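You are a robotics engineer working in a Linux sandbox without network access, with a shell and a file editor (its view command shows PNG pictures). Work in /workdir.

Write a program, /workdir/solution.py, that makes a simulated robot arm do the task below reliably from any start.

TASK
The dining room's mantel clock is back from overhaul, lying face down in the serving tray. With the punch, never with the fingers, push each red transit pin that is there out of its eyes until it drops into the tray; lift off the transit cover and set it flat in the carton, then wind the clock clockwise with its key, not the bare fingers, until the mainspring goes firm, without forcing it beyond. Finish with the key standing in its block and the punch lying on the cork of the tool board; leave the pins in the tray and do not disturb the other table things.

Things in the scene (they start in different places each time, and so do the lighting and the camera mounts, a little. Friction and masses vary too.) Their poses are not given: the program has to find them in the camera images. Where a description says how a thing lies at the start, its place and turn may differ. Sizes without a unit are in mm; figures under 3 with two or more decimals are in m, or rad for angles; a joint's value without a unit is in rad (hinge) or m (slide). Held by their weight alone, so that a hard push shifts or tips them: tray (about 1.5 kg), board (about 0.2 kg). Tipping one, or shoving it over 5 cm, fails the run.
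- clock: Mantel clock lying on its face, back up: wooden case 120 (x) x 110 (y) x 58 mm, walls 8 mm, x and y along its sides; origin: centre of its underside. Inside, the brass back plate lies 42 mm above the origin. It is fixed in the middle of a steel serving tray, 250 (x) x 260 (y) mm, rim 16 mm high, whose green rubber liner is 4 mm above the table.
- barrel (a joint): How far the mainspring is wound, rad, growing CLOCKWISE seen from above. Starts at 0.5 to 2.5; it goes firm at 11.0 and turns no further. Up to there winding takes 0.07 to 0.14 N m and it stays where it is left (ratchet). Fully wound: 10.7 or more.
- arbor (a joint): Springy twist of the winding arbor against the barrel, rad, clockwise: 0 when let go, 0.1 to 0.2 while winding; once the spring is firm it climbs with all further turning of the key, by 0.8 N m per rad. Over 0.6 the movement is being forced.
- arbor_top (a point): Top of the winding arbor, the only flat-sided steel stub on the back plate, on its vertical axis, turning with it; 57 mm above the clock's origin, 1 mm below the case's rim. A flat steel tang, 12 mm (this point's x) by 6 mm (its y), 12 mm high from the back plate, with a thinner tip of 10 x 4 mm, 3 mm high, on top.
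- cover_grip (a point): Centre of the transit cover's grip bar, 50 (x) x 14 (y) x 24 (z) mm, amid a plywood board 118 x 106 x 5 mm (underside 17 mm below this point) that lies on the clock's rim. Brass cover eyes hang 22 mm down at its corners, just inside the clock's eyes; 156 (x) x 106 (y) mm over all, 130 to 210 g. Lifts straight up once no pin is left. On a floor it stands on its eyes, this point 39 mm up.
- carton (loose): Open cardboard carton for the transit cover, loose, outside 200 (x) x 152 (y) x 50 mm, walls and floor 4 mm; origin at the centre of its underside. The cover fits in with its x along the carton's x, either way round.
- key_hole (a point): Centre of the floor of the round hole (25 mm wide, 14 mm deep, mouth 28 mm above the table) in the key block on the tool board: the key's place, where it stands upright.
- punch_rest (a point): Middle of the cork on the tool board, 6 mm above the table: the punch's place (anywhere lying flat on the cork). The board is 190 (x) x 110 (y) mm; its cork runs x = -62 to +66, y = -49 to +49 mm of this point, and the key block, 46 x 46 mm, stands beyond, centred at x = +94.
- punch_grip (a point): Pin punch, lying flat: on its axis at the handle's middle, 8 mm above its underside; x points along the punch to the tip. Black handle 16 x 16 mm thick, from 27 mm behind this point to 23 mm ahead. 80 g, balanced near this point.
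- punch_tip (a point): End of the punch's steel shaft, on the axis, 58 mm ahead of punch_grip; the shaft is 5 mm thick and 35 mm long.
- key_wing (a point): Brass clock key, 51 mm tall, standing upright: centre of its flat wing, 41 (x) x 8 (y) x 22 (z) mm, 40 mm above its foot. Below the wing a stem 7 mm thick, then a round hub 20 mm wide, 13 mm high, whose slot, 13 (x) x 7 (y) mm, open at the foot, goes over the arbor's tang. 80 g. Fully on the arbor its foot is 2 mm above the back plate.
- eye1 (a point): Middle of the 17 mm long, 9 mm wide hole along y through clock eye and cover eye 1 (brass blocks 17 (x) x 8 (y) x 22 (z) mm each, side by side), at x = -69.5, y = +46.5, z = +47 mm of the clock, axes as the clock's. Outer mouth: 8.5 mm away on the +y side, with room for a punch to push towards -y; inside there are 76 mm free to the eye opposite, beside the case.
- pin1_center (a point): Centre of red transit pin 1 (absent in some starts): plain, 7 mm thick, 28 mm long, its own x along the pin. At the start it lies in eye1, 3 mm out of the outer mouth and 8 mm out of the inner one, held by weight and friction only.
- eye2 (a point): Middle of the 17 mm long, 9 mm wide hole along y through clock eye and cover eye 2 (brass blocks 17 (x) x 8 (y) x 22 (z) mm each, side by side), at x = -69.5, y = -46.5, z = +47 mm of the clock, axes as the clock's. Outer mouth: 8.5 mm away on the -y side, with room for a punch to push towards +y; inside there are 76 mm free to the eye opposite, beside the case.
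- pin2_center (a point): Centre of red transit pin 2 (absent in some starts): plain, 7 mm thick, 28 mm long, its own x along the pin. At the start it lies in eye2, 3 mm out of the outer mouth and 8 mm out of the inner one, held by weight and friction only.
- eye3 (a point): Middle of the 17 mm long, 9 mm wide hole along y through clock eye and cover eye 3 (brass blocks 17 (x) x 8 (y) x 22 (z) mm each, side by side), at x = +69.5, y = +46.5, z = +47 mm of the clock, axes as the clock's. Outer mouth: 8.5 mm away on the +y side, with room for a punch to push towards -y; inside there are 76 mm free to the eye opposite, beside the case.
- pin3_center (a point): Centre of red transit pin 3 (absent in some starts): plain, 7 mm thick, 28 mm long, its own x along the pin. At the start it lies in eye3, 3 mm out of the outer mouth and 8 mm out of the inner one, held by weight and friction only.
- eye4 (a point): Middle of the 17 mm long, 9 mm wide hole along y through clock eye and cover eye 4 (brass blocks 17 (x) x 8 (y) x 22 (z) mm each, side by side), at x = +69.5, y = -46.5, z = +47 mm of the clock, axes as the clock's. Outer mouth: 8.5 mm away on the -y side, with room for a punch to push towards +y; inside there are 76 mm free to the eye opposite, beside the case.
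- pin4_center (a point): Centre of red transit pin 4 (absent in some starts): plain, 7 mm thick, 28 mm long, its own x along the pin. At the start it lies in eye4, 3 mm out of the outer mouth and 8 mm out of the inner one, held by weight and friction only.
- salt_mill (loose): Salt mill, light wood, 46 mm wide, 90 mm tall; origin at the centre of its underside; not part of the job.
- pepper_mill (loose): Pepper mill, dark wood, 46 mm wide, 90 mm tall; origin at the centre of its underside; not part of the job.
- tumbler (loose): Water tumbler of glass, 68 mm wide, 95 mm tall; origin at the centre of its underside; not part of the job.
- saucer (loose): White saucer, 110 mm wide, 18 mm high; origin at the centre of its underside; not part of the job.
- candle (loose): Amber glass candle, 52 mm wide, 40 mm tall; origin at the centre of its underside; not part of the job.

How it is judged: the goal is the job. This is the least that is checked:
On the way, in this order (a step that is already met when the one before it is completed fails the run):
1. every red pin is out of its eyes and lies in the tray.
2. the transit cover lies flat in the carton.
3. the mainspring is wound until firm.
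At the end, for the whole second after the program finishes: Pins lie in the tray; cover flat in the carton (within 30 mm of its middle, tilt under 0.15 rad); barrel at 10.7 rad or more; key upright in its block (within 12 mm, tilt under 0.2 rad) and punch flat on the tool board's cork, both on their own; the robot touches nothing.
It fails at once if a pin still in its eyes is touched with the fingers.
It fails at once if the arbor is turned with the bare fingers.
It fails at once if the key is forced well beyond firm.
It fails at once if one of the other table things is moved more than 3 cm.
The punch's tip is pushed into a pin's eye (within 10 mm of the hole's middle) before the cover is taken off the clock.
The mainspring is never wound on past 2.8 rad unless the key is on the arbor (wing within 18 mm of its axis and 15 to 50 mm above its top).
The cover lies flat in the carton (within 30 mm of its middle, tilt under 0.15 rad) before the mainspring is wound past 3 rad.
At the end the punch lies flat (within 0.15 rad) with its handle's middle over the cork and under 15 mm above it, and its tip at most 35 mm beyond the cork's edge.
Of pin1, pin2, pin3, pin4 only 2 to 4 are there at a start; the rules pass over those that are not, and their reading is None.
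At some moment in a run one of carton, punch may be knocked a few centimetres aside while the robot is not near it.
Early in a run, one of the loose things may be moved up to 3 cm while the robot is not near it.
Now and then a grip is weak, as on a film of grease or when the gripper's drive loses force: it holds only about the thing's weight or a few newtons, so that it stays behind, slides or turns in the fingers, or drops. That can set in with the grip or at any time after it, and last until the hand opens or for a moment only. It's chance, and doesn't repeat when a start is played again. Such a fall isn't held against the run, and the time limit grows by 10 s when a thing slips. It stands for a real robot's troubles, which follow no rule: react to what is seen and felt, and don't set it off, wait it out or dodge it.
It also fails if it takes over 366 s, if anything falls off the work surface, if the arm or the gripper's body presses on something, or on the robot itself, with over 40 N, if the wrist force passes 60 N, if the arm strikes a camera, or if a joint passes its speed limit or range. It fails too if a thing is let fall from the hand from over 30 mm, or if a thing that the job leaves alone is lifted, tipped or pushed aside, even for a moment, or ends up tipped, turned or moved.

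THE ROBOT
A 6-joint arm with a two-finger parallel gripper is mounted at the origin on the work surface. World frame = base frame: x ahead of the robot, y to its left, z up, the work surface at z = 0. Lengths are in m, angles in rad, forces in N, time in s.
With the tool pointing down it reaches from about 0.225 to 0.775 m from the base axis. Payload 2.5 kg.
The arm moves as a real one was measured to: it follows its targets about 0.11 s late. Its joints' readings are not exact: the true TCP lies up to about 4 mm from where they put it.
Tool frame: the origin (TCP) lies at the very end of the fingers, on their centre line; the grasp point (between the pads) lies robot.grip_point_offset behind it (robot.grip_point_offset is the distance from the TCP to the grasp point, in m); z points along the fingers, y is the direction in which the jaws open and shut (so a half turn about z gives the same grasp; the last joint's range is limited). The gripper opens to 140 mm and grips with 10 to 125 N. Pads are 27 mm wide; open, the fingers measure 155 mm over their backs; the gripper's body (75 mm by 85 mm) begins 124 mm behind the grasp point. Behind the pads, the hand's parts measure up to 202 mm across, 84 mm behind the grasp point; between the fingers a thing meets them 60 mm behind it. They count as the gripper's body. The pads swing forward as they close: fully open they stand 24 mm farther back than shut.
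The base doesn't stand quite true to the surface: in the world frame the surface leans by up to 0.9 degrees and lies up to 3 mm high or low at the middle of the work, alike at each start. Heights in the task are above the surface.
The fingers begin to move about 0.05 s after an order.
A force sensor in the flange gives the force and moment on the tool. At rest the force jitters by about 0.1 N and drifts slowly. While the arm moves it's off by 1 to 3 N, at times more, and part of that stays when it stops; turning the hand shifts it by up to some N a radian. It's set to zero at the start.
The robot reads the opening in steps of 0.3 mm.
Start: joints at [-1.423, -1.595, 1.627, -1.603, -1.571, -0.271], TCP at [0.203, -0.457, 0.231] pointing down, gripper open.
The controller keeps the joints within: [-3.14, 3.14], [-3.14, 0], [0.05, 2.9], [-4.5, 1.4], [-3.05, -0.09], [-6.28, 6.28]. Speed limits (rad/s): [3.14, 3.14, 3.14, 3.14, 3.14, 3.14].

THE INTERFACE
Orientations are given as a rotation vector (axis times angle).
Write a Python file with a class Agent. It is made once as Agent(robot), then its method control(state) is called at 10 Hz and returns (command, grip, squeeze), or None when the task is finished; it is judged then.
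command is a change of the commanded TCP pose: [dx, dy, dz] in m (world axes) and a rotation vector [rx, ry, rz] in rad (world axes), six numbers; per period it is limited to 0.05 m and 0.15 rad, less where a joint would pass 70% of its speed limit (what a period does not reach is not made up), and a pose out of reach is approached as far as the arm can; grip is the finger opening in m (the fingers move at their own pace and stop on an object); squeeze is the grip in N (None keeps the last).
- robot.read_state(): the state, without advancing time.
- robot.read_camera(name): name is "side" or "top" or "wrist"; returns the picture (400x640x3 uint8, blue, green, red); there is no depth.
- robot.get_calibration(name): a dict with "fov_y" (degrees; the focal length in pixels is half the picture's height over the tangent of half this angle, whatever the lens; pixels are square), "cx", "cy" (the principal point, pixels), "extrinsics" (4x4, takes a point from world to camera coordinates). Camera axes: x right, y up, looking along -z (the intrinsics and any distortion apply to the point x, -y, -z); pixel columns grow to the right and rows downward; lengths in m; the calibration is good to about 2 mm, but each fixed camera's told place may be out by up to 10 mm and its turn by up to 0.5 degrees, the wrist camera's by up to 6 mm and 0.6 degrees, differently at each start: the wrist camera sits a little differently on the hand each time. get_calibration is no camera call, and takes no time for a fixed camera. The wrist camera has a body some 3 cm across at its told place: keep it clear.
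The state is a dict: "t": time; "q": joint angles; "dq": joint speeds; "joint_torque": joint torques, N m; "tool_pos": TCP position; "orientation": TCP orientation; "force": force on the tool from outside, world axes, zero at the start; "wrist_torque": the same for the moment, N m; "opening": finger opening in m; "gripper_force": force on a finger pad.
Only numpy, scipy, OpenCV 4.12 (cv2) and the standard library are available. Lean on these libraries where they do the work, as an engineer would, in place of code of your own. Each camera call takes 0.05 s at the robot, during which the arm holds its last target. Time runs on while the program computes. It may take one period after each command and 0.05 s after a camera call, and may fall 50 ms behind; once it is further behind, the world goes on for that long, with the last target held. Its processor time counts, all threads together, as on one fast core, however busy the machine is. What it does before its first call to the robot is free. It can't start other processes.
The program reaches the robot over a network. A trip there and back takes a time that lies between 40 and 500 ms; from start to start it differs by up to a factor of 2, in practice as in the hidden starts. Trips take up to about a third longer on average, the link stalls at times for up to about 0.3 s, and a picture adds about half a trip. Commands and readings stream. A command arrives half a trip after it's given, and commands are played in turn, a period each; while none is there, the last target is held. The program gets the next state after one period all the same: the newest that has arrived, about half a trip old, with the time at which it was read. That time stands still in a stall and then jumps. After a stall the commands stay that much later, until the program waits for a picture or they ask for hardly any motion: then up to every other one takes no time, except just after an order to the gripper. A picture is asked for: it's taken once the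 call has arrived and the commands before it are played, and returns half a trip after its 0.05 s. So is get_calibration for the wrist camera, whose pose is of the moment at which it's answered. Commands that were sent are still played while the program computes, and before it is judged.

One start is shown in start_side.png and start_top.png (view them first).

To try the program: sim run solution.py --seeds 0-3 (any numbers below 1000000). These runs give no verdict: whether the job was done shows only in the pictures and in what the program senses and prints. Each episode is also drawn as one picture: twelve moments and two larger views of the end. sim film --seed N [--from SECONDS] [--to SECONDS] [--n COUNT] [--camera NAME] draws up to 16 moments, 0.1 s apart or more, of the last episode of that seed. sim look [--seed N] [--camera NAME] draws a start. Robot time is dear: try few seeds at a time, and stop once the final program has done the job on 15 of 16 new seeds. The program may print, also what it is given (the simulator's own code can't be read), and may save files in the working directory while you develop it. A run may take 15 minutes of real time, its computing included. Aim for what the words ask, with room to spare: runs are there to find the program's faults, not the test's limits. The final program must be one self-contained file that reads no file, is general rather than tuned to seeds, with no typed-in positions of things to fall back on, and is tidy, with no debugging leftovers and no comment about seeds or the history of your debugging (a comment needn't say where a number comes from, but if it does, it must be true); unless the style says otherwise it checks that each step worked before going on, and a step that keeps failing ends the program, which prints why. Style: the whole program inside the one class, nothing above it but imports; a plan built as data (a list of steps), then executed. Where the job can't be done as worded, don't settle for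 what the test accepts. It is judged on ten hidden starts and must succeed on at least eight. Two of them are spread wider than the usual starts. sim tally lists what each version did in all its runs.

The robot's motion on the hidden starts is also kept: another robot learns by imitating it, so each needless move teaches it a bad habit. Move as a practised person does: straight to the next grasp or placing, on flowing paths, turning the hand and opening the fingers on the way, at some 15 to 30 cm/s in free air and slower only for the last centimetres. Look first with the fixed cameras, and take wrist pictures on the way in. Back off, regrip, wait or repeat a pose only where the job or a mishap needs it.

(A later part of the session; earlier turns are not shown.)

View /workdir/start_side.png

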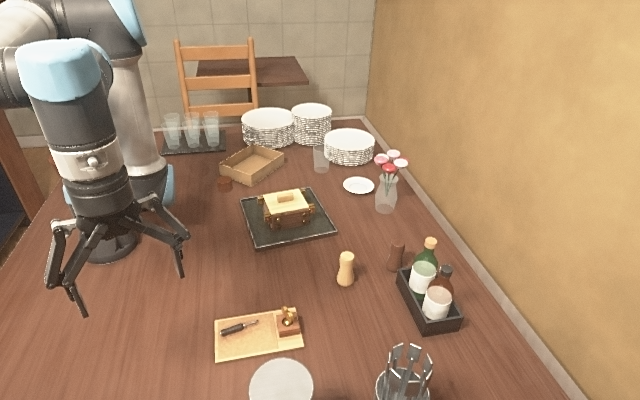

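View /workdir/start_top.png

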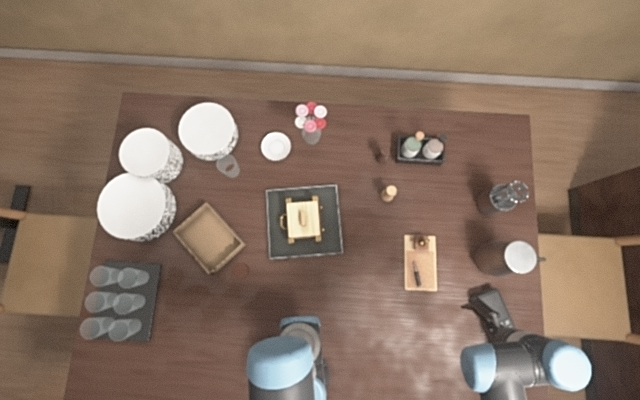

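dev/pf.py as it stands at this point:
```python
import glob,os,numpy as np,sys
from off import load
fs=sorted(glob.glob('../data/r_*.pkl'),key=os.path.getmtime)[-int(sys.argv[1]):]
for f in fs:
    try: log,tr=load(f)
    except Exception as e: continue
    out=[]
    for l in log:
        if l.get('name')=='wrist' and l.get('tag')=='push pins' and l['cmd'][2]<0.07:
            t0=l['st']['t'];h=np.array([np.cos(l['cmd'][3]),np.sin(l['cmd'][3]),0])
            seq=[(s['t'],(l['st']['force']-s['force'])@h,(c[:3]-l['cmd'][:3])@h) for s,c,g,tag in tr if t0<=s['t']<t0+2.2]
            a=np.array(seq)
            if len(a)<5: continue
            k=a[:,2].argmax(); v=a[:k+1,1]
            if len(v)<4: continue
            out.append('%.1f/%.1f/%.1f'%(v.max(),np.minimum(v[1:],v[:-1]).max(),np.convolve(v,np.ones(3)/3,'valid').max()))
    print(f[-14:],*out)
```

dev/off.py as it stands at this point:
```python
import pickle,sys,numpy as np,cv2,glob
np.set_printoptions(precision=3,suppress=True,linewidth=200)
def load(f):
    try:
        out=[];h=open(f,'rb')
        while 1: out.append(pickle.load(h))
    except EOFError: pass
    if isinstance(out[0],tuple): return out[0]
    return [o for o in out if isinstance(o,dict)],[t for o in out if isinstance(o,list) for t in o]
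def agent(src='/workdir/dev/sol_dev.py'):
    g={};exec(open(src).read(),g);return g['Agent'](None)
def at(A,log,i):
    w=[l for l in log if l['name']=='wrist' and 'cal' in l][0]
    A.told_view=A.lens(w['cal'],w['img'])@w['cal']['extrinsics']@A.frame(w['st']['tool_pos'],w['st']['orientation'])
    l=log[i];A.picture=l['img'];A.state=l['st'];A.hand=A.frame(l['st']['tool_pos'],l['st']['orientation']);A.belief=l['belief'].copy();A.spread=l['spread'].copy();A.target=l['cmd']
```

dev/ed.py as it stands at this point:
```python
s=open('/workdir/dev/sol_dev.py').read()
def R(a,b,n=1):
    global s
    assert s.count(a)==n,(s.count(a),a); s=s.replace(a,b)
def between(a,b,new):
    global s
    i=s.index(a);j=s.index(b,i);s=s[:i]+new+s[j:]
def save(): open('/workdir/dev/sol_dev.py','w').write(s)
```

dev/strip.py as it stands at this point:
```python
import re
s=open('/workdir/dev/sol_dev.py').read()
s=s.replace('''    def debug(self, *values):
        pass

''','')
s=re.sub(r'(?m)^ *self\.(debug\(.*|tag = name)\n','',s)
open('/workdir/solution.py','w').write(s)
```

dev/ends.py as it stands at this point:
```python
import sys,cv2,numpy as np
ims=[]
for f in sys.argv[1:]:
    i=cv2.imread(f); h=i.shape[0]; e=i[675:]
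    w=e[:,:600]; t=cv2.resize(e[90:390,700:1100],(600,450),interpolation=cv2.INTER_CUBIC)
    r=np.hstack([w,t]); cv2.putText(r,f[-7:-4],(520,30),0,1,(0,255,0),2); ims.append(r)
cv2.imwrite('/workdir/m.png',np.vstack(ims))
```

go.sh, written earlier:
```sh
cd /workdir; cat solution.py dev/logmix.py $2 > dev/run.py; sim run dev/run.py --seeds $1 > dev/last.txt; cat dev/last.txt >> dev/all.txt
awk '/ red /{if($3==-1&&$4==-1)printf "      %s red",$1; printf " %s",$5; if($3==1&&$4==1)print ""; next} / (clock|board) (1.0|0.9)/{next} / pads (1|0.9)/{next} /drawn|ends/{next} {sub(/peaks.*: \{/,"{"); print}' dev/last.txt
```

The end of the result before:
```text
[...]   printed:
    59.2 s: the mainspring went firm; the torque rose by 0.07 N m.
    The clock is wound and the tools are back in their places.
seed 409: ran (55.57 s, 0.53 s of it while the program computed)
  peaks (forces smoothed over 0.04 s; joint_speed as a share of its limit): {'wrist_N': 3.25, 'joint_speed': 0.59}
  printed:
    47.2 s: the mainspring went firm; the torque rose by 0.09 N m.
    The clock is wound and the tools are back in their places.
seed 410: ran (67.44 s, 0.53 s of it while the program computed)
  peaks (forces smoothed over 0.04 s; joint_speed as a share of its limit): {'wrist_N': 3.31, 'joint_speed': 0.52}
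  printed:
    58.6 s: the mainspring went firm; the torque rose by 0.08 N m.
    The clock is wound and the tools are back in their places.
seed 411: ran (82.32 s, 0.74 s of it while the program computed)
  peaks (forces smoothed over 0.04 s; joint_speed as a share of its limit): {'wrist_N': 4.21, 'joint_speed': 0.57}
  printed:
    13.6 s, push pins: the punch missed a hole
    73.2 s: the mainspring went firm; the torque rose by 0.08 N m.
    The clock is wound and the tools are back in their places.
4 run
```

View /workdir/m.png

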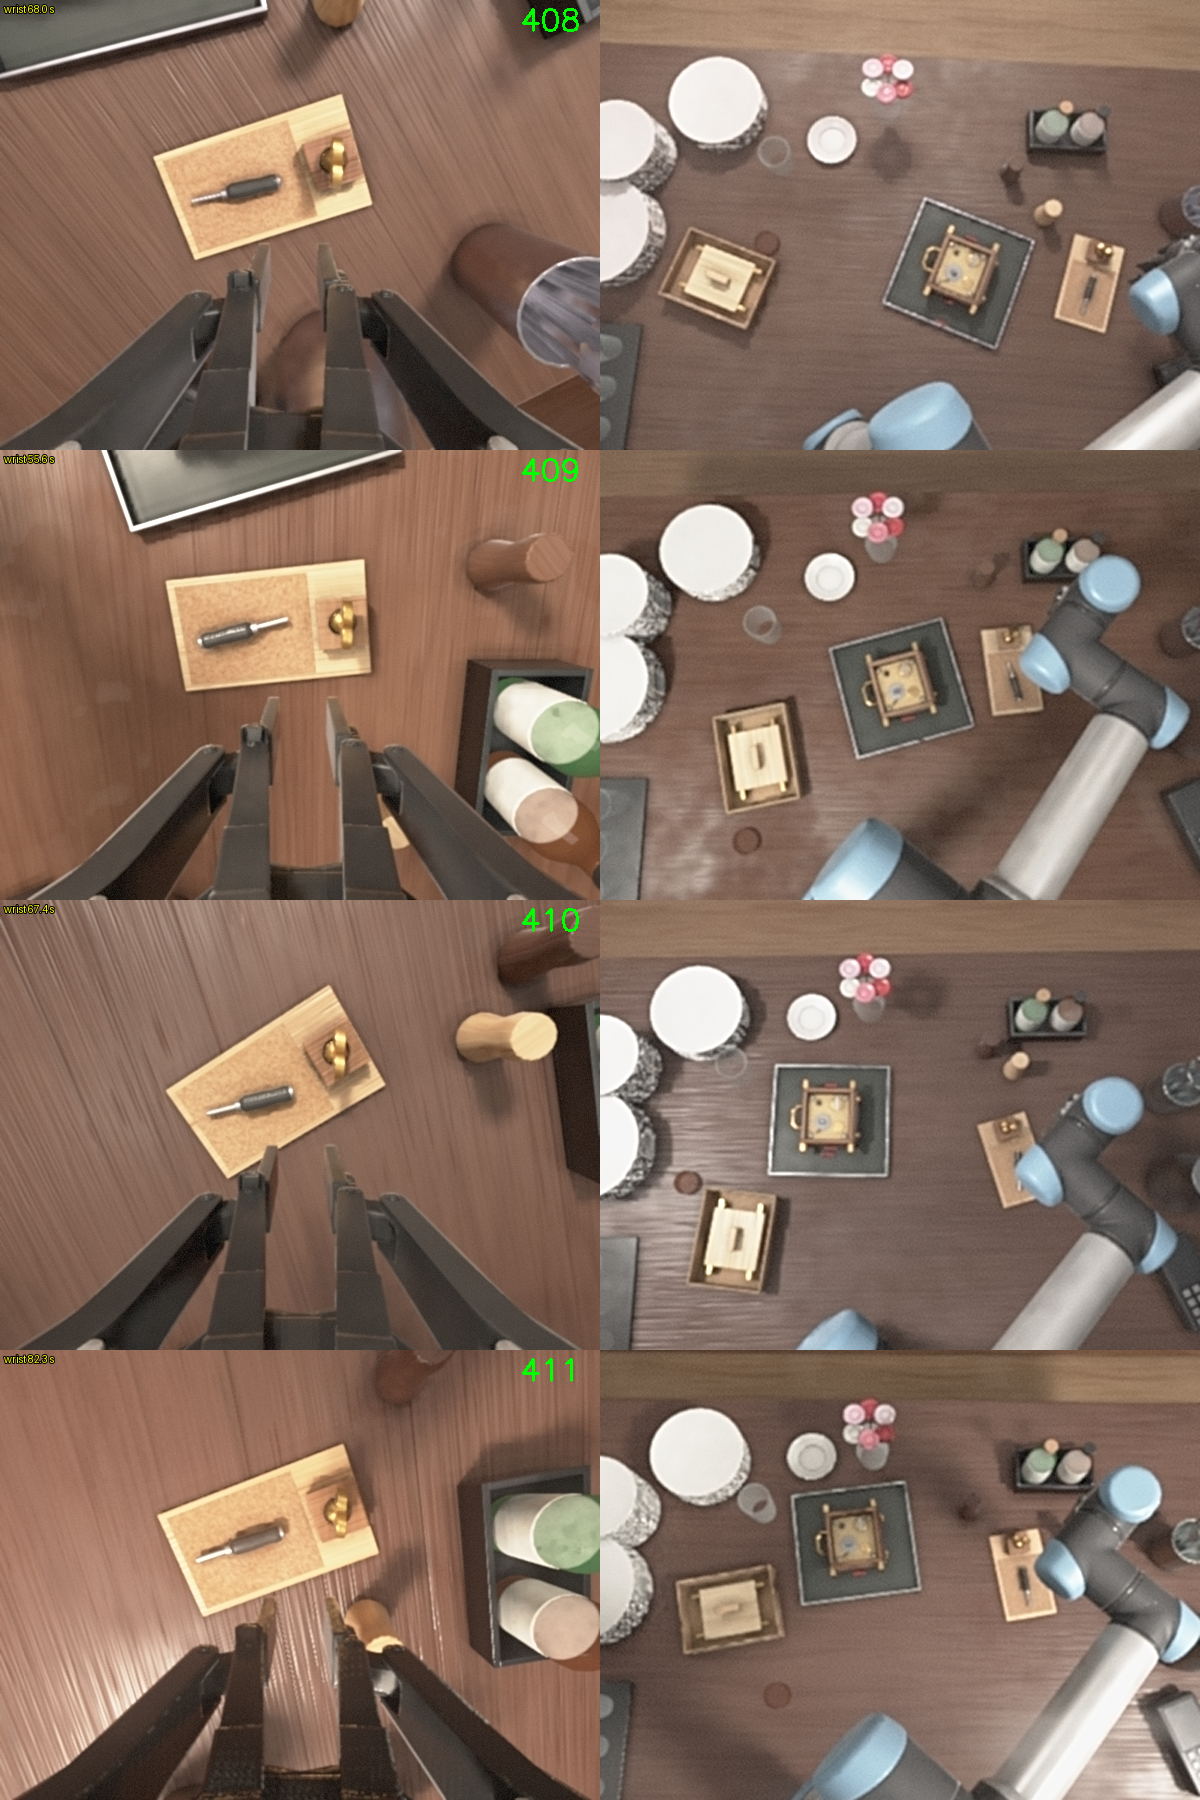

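```bash
cd /workdir; b=$(sim film --seed 411 --from 8 --to 14 --n 16 --camera wrist| awk '{print $2}'); cp $b m.png; sim tally | tail -2; cat > dev/pins.py <<'E'

class Agent(Agent):
    def push_pin(self,e,s):
        try:
            yield from super().push_pin(e,s); print('tip',self.tip_height,self.belief[:8].round(4),self.belief[20:].round(2))
        except RuntimeError as x: print(x); self.pushed+=[0,0]
        if len(self.pushed)<2: return
        yield from self.glide((self.way_out,self.target[3],0.1)); yield from self.photo(); self.locate('clock'); print(self.at('clock'))
        self.done|={n for n,_ in self.plan}; raise RuntimeError('end')
E
bash dev/go.sh 411 dev/pins.py >/dev/null; cat dev/last.txt | cut -c1-160; cd dev; python3 pf.py 1
```

View /workdir/m.png

```text
version 31, solution.py as it stands: 13 runs, on seeds 183,400-411; peak wrist force 25 N, highest fall 17 mm, largest shift of a thing to be left alone 13 mm
version 32, dev/run.py: 1 runs, on seeds 402; peak wrist force 3 N, highest fall 10 mm, largest shift of a thing to be left alone 0 mm
seed 411: ran (16.38 s, 0.28 s of it while the program computed)
  peaks (forces smoothed over 0.04 s; joint_speed as a share of its limit): {'wrist_N': 3.54, 'joint_speed': 0.57}
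  printed:
    /workdir/data/r_5840033895.pkl
      0.0 ends 27.61 16.15
      0.8 pads 0.971
      3.8 board 1.0 [568.72, -294.35, -4.55, 176.37]
      3.8 punch 0.724 [0.533, -0.286, 0.001] 5.5
      7.7 board 0.988 [567.51, -293.98, -4.29, 179.03]
      11.0 clock 0.959 [635.23, 70.0, 2.75, 182.0]
      11.0 red -1.0 -1.0 0.177
      11.0 red 1.0 -1.0 0.184
      11.0 red -1.0 1.0 -0.002
      11.0 red 1.0 1.0 -0.009
      12.5 clock 1.0 [635.2, 70.24, 2.75, 180.46]
    ('the punch missed a hole', 'take punch')
      14.9 clock 0.487 [636.2, 67.74, 2.71, 160.9]
      14.9 clock 1.0 [635.22, 76.06, 2.63, 143.78]
    [0.63522291 0.07606351 0.00263118]
    14.9 s, push pins: end
    The clock is wound and the tools are back in their places.
seed 411 drawn, picture: /workdir/pics/film_161_411.png
1 run
5840033895.pkl 1.4/0.8/0.8
```

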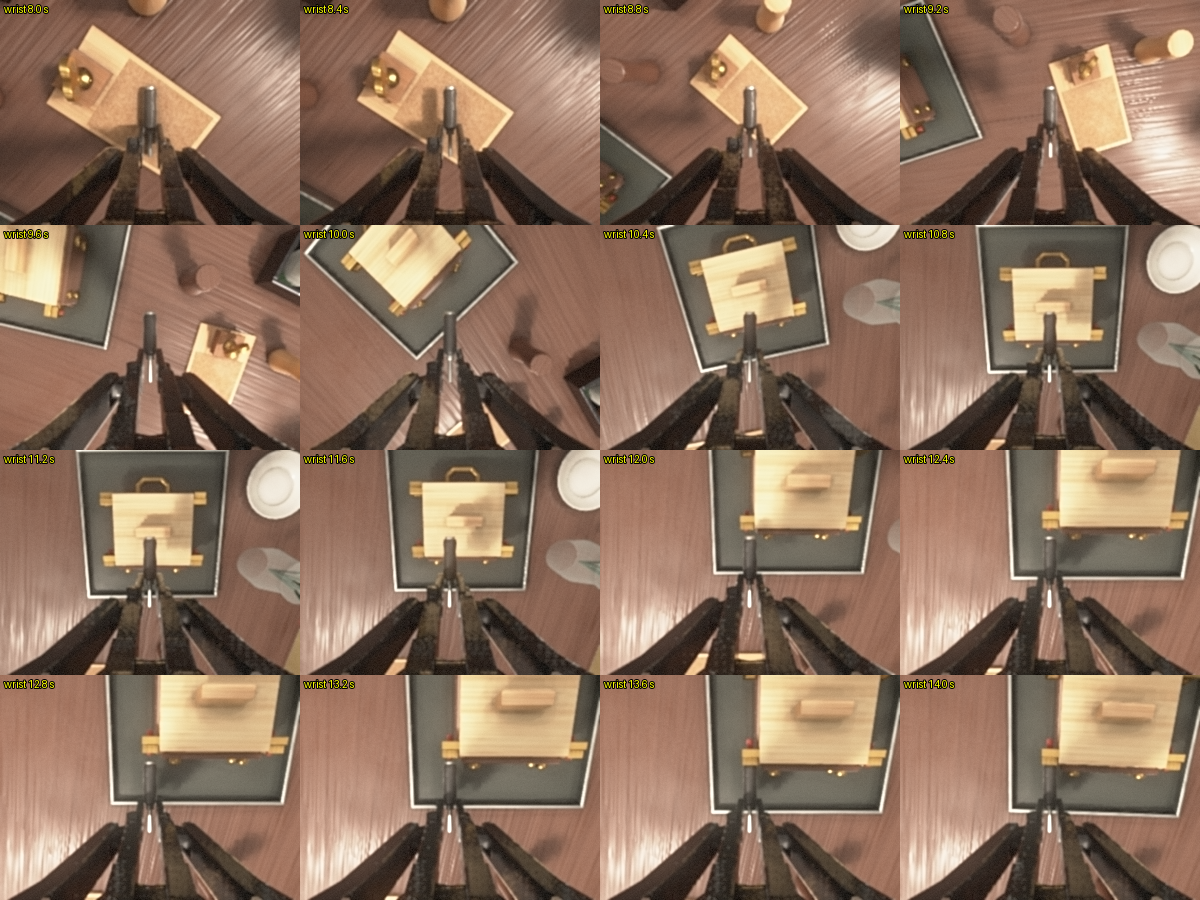

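```bash
cd /workdir/dev; python3 - <<'E'
from off import *
log,_=load('../data/r_5840033895.pkl'); A=agent(); i=[i for i,l in enumerate(log) if l['tag']=='take punch'][0]; at(A,log,i)
print(log[i]['extra']); A.locate('board',0.03)
p=log[i]['extra']['punch']; V=A.world_view()@A.frame(p[:3])
pl=A.flatten(A.picture,V,0.01,(0.08,0.08),0.0008)[::-1,::-1]; b,g,r=cv2.split(pl)
def n(x): return cv2.cvtColor(cv2.normalize(x,None,0,255,cv2.NORM_MINMAX).astype(np.uint8),cv2.COLOR_GRAY2BGR)
row=np.hstack([np.uint8(pl),n(r-b),n(-A.morph(r-b,cv2.MORPH_BLACKHAT,33)),n((r-b)/(r+b+20))])
cv2.imwrite('../m.png',np.vstack([cv2.resize(A.picture,(1608,1005)),cv2.resize(row,None,fx=2,fy=2)]))
E
```

View /workdir/m.png

```text
{'punch': array([ 0.546, -0.297,  0.006,  2.409]), 'arbor': array(None, dtype=object), 'foot': array(None, dtype=object)}
```

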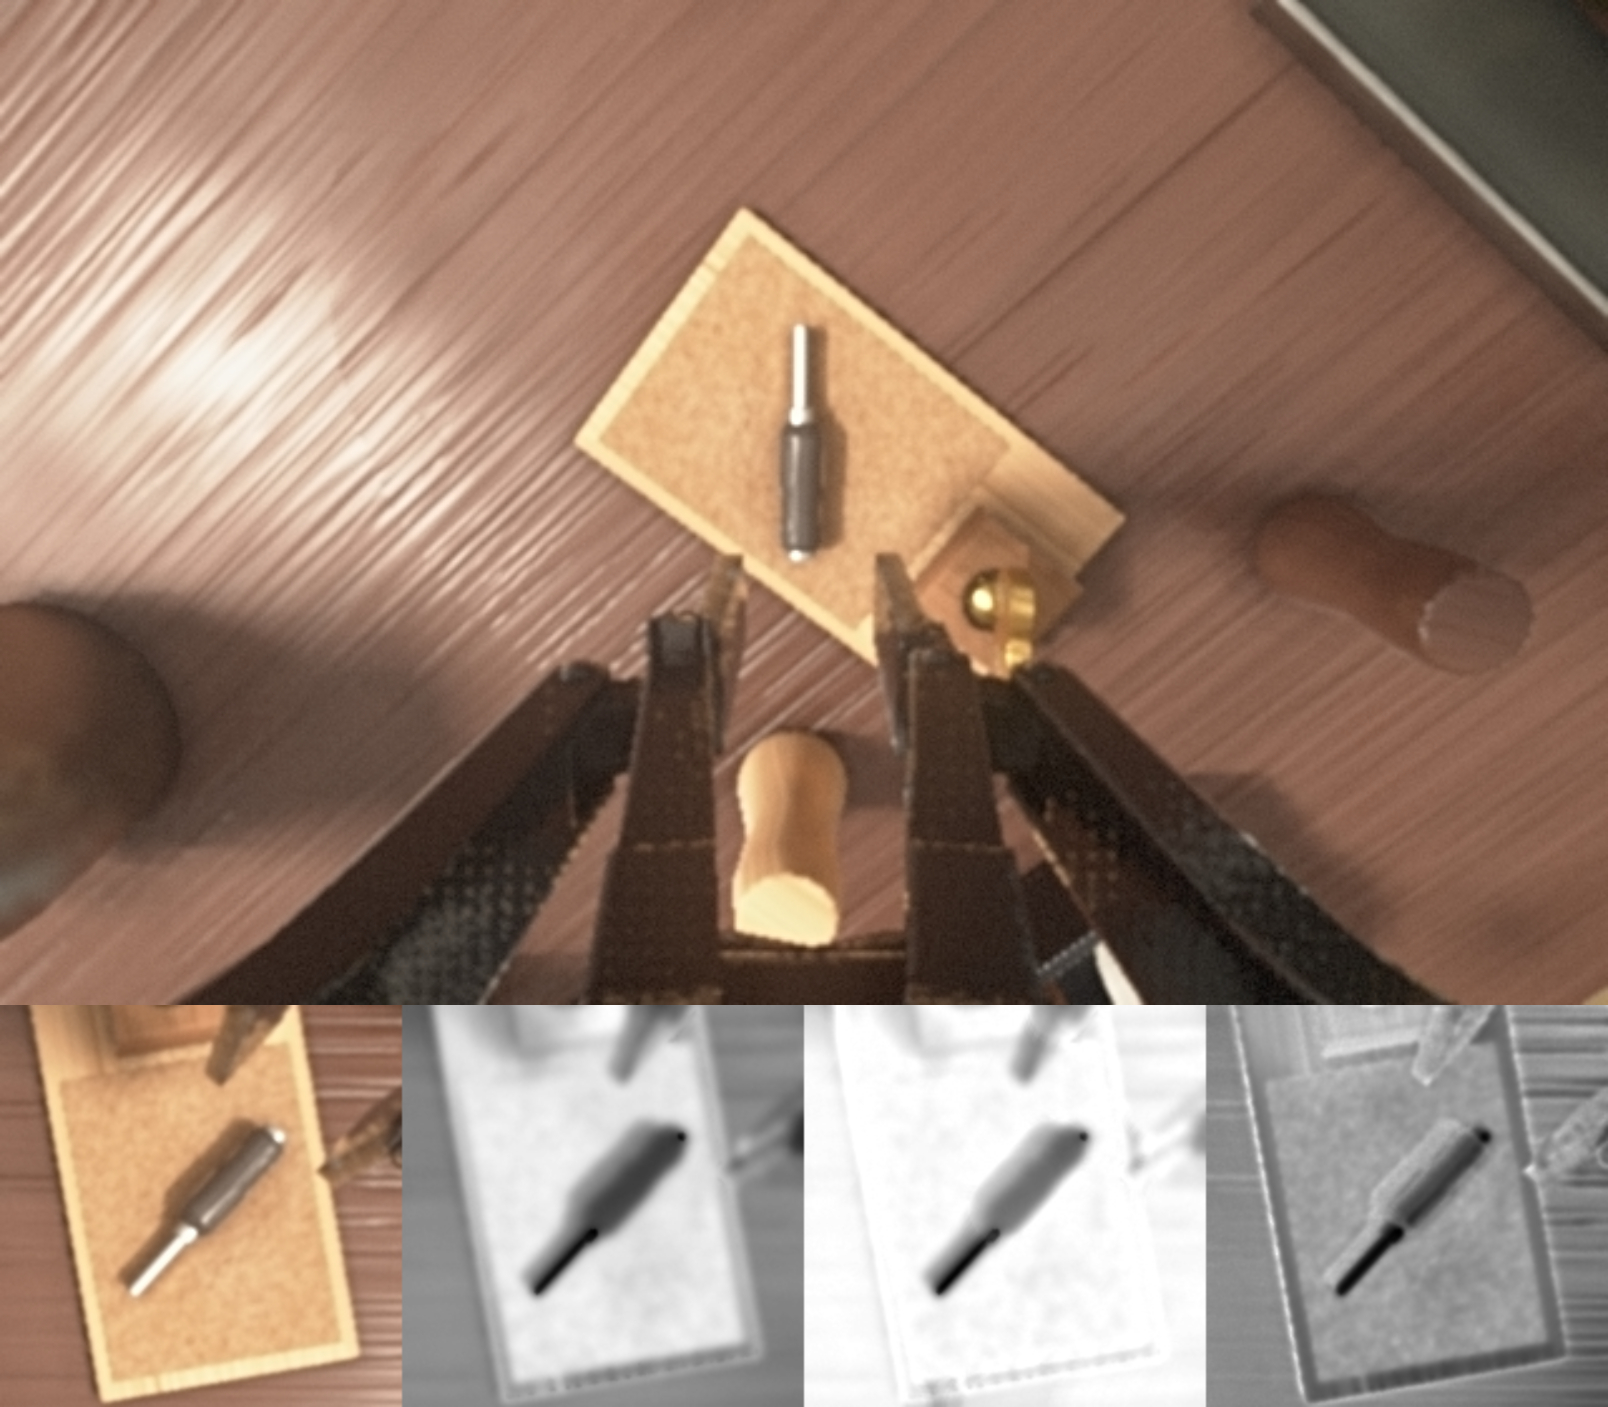

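```bash
cd /workdir/dev; cat > t13.py <<'E'
from off import *
import os
A=agent(); R=[]
seen=set()
for f in sorted(glob.glob('../data/r_*.pkl'),key=os.path.getmtime)[-75:]:
    log,tr=load(f)
    if not log or 'belief' not in log[0] or 'tag' not in log[0] or len(log[0]['belief'])!=23: continue
    for i,l in enumerate(log):
        if l['name']!='wrist' or not (l['tag']=='withdraw' or (l['tag']=='take punch' and 0.08<l['cmd'][2]<0.11)): continue
        at(A,log,i); A.done=set()
        key=(tuple(np.round(l['cmd'][:2],2)),l['tag'])
        if key in seen: continue
        seen.add(key)
        if not A.locate('board',0.03): continue
        p=A.find_punch(A.at('board',A.CORK,0,.006),0.09)
        if p is None or not A.within('board',p,0.13,0.11): continue
        if '5840033895' in f: p[3]-=np.pi; p[:3]-=0.03*A.heading(p[3])
        b,g,r=cv2.split(A.picture.astype(np.float32)); col=A.unobstructed(r-b); V=A.world_view()@A.frame(p[:3]); row=[]
        for k,clip in ((26,9),(34,9),(26,0.6),(34,0.6),(34,0.8),(34,0.45)):
            w=A.flatten(col,V,0.01,(0.1,0.1),0.002); pl=-np.minimum(A.morph(w,cv2.MORPH_BLACKHAT,round(k/2))/70,clip)
            s=[A.match(pl,0.002,A.PUNCH,np.degrees(p[3])+d+np.array([-4,4]),floor=0.05)[0] for d in (0,180)]
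            row+=[s[0],s[0]-s[1]]
        R.append(row)
R=np.array(R); np.set_printoptions(precision=2); print(len(R)); print(np.sort(R,axis=0)[:6]); print(np.median(R,0))
E
python3 t13.py
```

```text
70
[[ 0.66 -0.01  0.65 -0.    0.66 -0.01  0.66 -0.02  0.65 -0.01  0.64 -0.03]
 [ 0.68 -0.    0.74 -0.    0.68 -0.01  0.72 -0.01  0.74 -0.01  0.65 -0.02]
 [ 0.74 -0.    0.75 -0.    0.74 -0.    0.73 -0.    0.75 -0.    0.66 -0.02]
 [ 0.75  0.01  0.76  0.05  0.77  0.01  0.73  0.02  0.77  0.04  0.67 -0.01]
 [ 0.76  0.01  0.76  0.05  0.78  0.01  0.73  0.03  0.77  0.04  0.68 -0.  ]
 [ 0.76  0.01  0.8   0.05  0.78  0.01  0.74  0.04  0.78  0.04  0.68  0.01]]
[0.85 0.05 0.86 0.06 0.82 0.05 0.8  0.06 0.83 0.06 0.75 0.06]
```

```bash
cd /workdir/dev; python3 - <<'E'
s=open('t13.py').read()
a=s.index("        for k,clip in");b=s.index("        R.append")
s=s[:a]+'''        li=A.unobstructed(np.log(g+10)); w=A.flatten(col,V,0.01,(0.1,0.1),0.002); pl=-A.morph(w,cv2.MORPH_BLACKHAT,15)/70
        for d in (0,180):
            sc,x,y,an=A.match(pl,0.002,A.PUNCH,np.degrees(p[3])+d+np.array([-4,0,4]),floor=0.05)
            ax=A.flatten(li,V@A.frame((x,y,0),(0,0,an)),0.01,(0.054,0.002),0.001).mean(1); t=np.arange(-54,55)
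            row+=[sc,ax[t>28].mean()-ax[abs(t)<19].mean()]
        row+=[row[1]-row[3]]
'''+s[b:].replace("print(np.median(R,0))","print(np.median(R,0),R.max(0))")
open('t13.py','w').write(s)
E
python3 t13.py; sed -n '/def find_punch/,/def find_cover/p' sol_dev.py
```

```text
70
[[ 0.66 -0.21  0.62 -0.21 -0.38]
 [ 0.75 -0.19  0.68 -0.16 -0.28]
 [ 0.75  0.17  0.73 -0.15 -0.21]
 [ 0.78  0.23  0.74 -0.14 -0.07]
 [ 0.78  0.27  0.75 -0.14 -0.03]
 [ 0.82  0.29  0.75 -0.05 -0.02]]
[0.91 0.5  0.8  0.14 0.34] [0.94 0.75 0.84 0.54 0.75]
    def find_punch(self, around, reach):
        """(x, y, height of its underside, yaw) of the punch's grip, or None."""
        blue, green, red = cv2.split(self.picture.astype(np.float32))
        colour, brightness = self.unobstructed(red - blue), self.unobstructed(np.log(green + 10))

        def seek(in_tray, place, cell, span, degrees):
            """Grey on wood or cork; on the tray's grey liner, a dark handle with a bright shaft."""
            view, mm = self.world_view() @ self.frame(place), 0.001 / cell
            warm, light = (self.flatten(image, view, 0.01, (span, span), cell) for image in (colour, brightness))
            x, y = self.grid(warm, cell)
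            from_clock = abs(self.local("clock", place + np.dstack([x, y, 0 * x])))
            beyond_rim = np.maximum(from_clock[..., 0] - 0.125, from_clock[..., 1] - 0.13)
            if in_tray:
                clock = self.morph(np.uint8((warm > 25) & (beyond_rim < -0.02)), cv2.MORPH_DILATE, round(12 * mm))
                shaft = np.clip(self.morph(light, cv2.MORPH_TOPHAT, round(9 * mm)) - 0.2, 0, 0.3)
                handle = self.morph(cv2.GaussianBlur(light, (0, 0), 2.5 * mm), cv2.MORPH_BLACKHAT, round(30 * mm))
                free = (clock == 0) & (abs(beyond_rim + 0.003) > 0.007)
                plane, pattern = (shaft - np.minimum(handle, 0.25) * (shaft == 0)) * free, self.PUNCH_IN_TRAY
            else:
                free = (beyond_rim > 0) | (place[2] > 0.04)
                plane, pattern = -self.morph(warm, cv2.MORPH_BLACKHAT, round(26 * mm)) / 70 * free, self.PUNCH
            score, x, y, angle = self.match(plane, cell, pattern, degrees, floor=0.05)
            return score, place + (x, y, 0), angle

        found = []
        for in_tray, height, enough in ((False, 0.003, 0.62), (True, 0.004, 0.55), (False, 0.067, 0.8)):
            _, place, angle = seek(in_tray, np.r_[around[:2], height], 0.002, reach + 0.04, np.arange(0, 360, 8))
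            if abs(self.floor_at(place) - height) < 0.03:
                place[2] = self.floor_at(place)
                score, place, angle = seek(in_tray, place, 0.0008, 0.074, np.degrees(angle) + np.arange(-6, 7, 1.5))
                self.debug("punch", score, place, angle)
                found.append((score - enough, *place[:2], self.floor_at(place), angle))
            if not self.within("clock", around, 0.13 + reach, 0.13 + reach) or (found and max(found)[0] > 0.15):
                break
        return np.array(max(found)[1:]) if found and max(found)[0] > 0 else None

    def find_cover(self, around, reach):
```

```bash
cd /workdir/dev; python3 - <<'E'
s=open('t13.py').read()
a=s.index("        li=A.unob");b=s.index("        R.append")
s=s[:a]+'''        w=A.flatten(col,V,0.01,(0.074,0.074),0.0008); w2=A.flatten(A.unobstructed((r-b)/np.sqrt(r+b+20)*17),V,0.01,(0.074,0.074),0.0008)
        for ww,k,clip in ((w,26,9),(w,32,9),(w,32,0.9),(w2,32,9),(w2,32,0.8)):
            pl=-np.minimum(A.morph(ww,cv2.MORPH_BLACKHAT,round(k/.8))/70,clip)
            s=[A.match(pl,0.0008,A.PUNCH,np.degrees(p[3])+d+np.arange(-4.5,5,1.5),floor=0.05)[0] for d in (0,180)]
            row+=[s[0],s[0]-s[1]]
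        IM.append((row[1],np.uint8(A.flatten(A.picture,V@A.frame(turn=(0,0,p[3])),0.01,(0.074,0.03),0.0005))))
'''+s[b:]+'''
IM.sort(key=lambda a:a[0]); cv2.imwrite('../m.png',np.hstack([i for _,i in IM[:12]]))
'''
open('t13.py','w').write(s.replace("R=[]","R=[];IM=[]"))
E
python3 t13.py
```

View /workdir/m.png

```text
70
[[ 0.63  0.01  0.64 -0.    0.64 -0.01  0.59 -0.04  0.59 -0.05]
 [ 0.69  0.01  0.73  0.    0.73 -0.    0.61 -0.01  0.61 -0.02]
 [ 0.73  0.01  0.75  0.01  0.75  0.01  0.72 -0.01  0.73 -0.02]
 [ 0.76  0.01  0.75  0.03  0.76  0.03  0.72  0.04  0.73  0.04]
 [ 0.76  0.03  0.75  0.07  0.77  0.07  0.75  0.05  0.76  0.05]
 [ 0.77  0.04  0.81  0.07  0.82  0.07  0.79  0.07  0.79  0.07]]
[0.89 0.1  0.89 0.1  0.88 0.1  0.88 0.1  0.89 0.11] [0.93 0.11 0.93 0.12 0.94 0.13 0.91 0.13 0.92 0.13]
```

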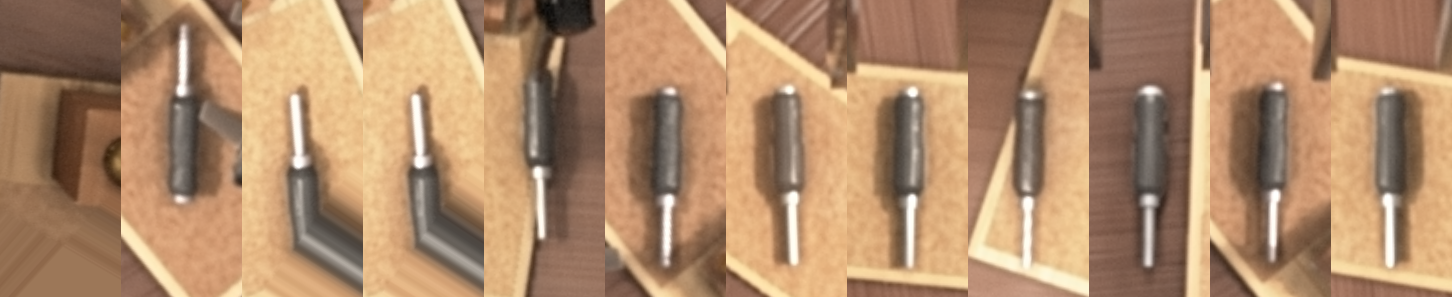

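```bash
cd /workdir/dev; cp sol_dev.py sol_v31.py; python3 - <<'E'
from ed import *
R("round(26 * mm)) / 70","round(32 * mm)) / 70")
R('''                score, place, angle = seek(in_tray, place, 0.0008, 0.074, np.degrees(angle) + np.arange(-6, 7, 1.5))
''','''                either_way = np.add.outer((0, 180), np.arange(-6, 7, 1.5)).ravel()
                score, place, angle = seek(in_tray, place, 0.0008, 0.074, np.degrees(angle) + either_way)
''')
save()
E
cat > t14.py <<'E'
from off import *
import os,time
A=agent(); B=agent('/workdir/dev/sol_v31.py'); R=[]; out=[]
A.debug=lambda *v: out.append(v)
for f in sorted(glob.glob('../data/r_*.pkl'),key=os.path.getmtime)[-62:]:
    log,tr=load(f)
    if not log or 'belief' not in log[0] or 'tag' not in log[0] or len(log[0]['belief'])!=23: continue
    for i,l in enumerate(log):
        if l['name']!='wrist' or not (l['tag']=='withdraw' or (l['tag']=='take punch' and l['cmd'][2]>0.08)): continue
        r=[]
        for X in (B,A):
            at(X,log,i); X.done={'take cover'} if l['tag']=='withdraw' else set()
            h=np.array([np.cos(l['cmd'][3]),np.sin(l['cmd'][3]),0]); high=l['cmd'][2]>0.17
            if not high: X.locate('board',0.03)
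            around=X.at('board',X.CORK,0,.006) if l['tag']=='withdraw' else np.r_[(l['cmd'][:3]+h*(0.09 if high else 0.03))[:2],0]
            t=time.time(); r.append(X.find_punch(around,0.15 if high else 0.09)); t=time.time()-t
        b,a=r
        if a is None or b is None:
            if (a is None)!=(b is None): print(f,i,l['tag'],b,a)
            continue
        d=np.array(A.turned(*(a-b)[:2],b[3]))*1e3; da=(a[3]-b[3]+np.pi)%(2*np.pi)-np.pi
        if abs(d).max()>2 or abs(da)>0.06: print(f,i,l['tag'],d,da,b,a)
        else: R.append([*d,da,t])
R=np.array(R); print(len(R),R.mean(0),R.std(0))
E
python3 t14.py
```

```text
../data/r_8050375276.pkl 7 take punch [-2.8 -0. ] -3.141592653589793 [ 0.489 -0.303  0.003  3.325] [ 0.492 -0.303  0.003  6.466]
../data/r_3087754065.pkl 2 take punch [2. 0.] 0.0 [ 0.379 -0.391  0.002  5.725] [ 0.381 -0.392  0.002  5.725]
../data/r_3227599542.pkl 2 take punch [2. 0.] 0.0 [ 0.379 -0.391  0.002  5.725] [ 0.381 -0.392  0.002  5.725]
../data/r_4362146072.pkl 4 take punch [ 2.053 -0.372] 3.089232776029963 [ 0.54  -0.333  0.004  6.196] [ 0.542 -0.334  0.004  9.285]
../data/r_4362137868.pkl 5 take punch None [ 0.374 -0.385  0.003  2.627]
../data/r_4362137868.pkl 6 take punch [38.667 -0.195] 0.061086523819801286 [ 0.406 -0.407  0.003  2.539] [ 0.374 -0.385  0.003  2.601]
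../data/r_4362137868.pkl 7 take punch [37.868 -0.244] 0.061086523819801286 [ 0.406 -0.407  0.003  2.539] [ 0.375 -0.386  0.003  2.601]
../data/r_5840033895.pkl 2 take punch [22.458  0.835] -3.07177948351002 [ 0.533 -0.286  0.001  5.498] [ 0.55  -0.302  0.001  2.426]
104 [ 0.018  0.022 -0.001  0.146] [0.441 0.201 0.006 0.063]
```

```bash
cd /workdir; python3 dev/strip.py; python3 -m pyflakes solution.py; awk 'length>120' solution.py; md5sum solution.py; sim run solution.py --seeds 420-423 | tee -a dev/final.txt | grep -v drawn; python3 dev/ends.py $(ls -t pics/film_*_???.png | head -4 | sort)
```

View /workdir/m.png

```text
9c96b8bbf9980f5e11b2be4f78ef2daf  solution.py
seed 420: ran (69.5 s, 0.65 s of it while the program computed)
  peaks (forces smoothed over 0.04 s; joint_speed as a share of its limit): {'wrist_N': 3.14, 'joint_speed': 0.44}
  printed:
    28.4 s, stow cover: the grip on the cover is weak
    60.9 s: the mainspring went firm; the torque rose by 0.07 N m.
    The clock is wound and the tools are back in their places.
seed 421: ran (67.58 s, 0.67 s of it while the program computed)
  peaks (forces smoothed over 0.04 s; joint_speed as a share of its limit): {'wrist_N': 4.22, 'joint_speed': 0.44}
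  printed:
    58.6 s: the mainspring went firm; the torque rose by 0.08 N m.
    The clock is wound and the tools are back in their places.
seed 422: ran (62.03 s, 0.64 s of it while the program computed)
  peaks (forces smoothed over 0.04 s; joint_speed as a share of its limit): {'wrist_N': 2.63, 'joint_speed': 0.46}
  printed:
    52.9 s: the mainspring went firm; the torque rose by 0.08 N m.
    The clock is wound and the tools are back in their places.
seed 423: ran (71.28 s, 0.56 s of it while the program computed)
  peaks (forces smoothed over 0.04 s; joint_speed as a share of its limit): {'wrist_N': 2.81, 'joint_speed': 0.44}
  printed:
    61.5 s: the mainspring went firm; the torque rose by 0.07 N m.
    The clock is wound and the tools are back in their places.
4 run
```

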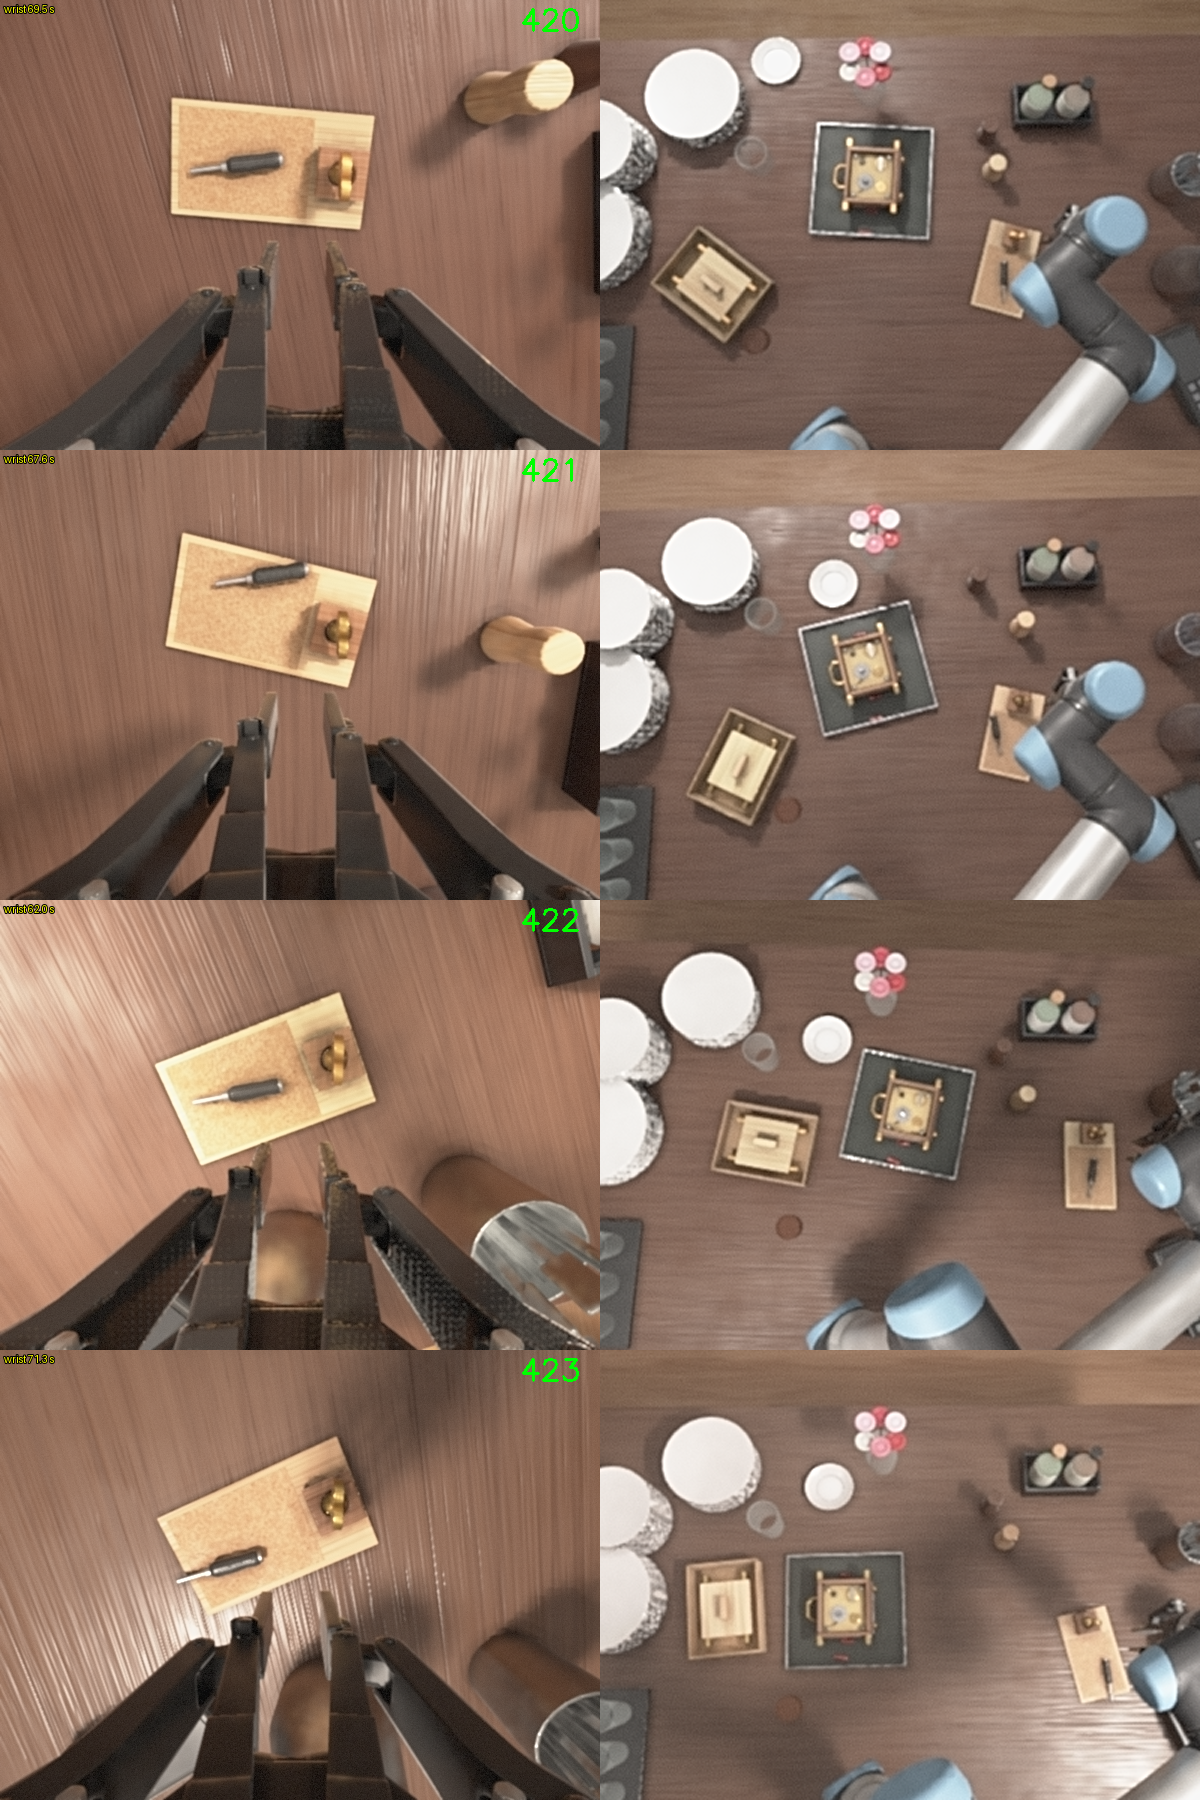

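```bash
cd /workdir; sim run solution.py --seeds 424-427 | tee -a dev/final.txt | grep -v drawn; python3 dev/ends.py $(ls -t pics/film_*_???.png | head -4 | sort)
```

View /workdir/m.png

```text
seed 424: ran (68.26 s, 0.62 s of it while the program computed)
  peaks (forces smoothed over 0.04 s; joint_speed as a share of its limit): {'wrist_N': 4.37, 'joint_speed': 0.44}
  printed:
    59.8 s: the mainspring went firm; the torque rose by 0.08 N m.
    The clock is wound and the tools are back in their places.
seed 425: ran (72.02 s, 0.57 s of it while the program computed)
  peaks (forces smoothed over 0.04 s; joint_speed as a share of its limit): {'wrist_N': 3.72, 'joint_speed': 0.44}
  printed:
    62.5 s: the mainspring went firm; the torque rose by 0.09 N m.
    The clock is wound and the tools are back in their places.
seed 426: ran (64.17 s, 0.58 s of it while the program computed)
  peaks (forces smoothed over 0.04 s; joint_speed as a share of its limit): {'wrist_N': 3.38, 'joint_speed': 0.44}
  printed:
    24.7 s, stow cover: the cover slipped out of the fingers
    55.5 s: the mainspring went firm; the torque rose by 0.09 N m.
    The clock is wound and the tools are back in their places.
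seed 427: ran (69.53 s, 0.77 s of it while the program computed)
  peaks (forces smoothed over 0.04 s; joint_speed as a share of its limit): {'wrist_N': 2.87, 'joint_speed': 0.59}
  printed:
    52.9 s: the mainspring went firm; the torque rose by 0.07 N m.
    60.2 s, withdraw: the punch is off the cork
    The clock is wound and the tools are back in their places.
4 run
```

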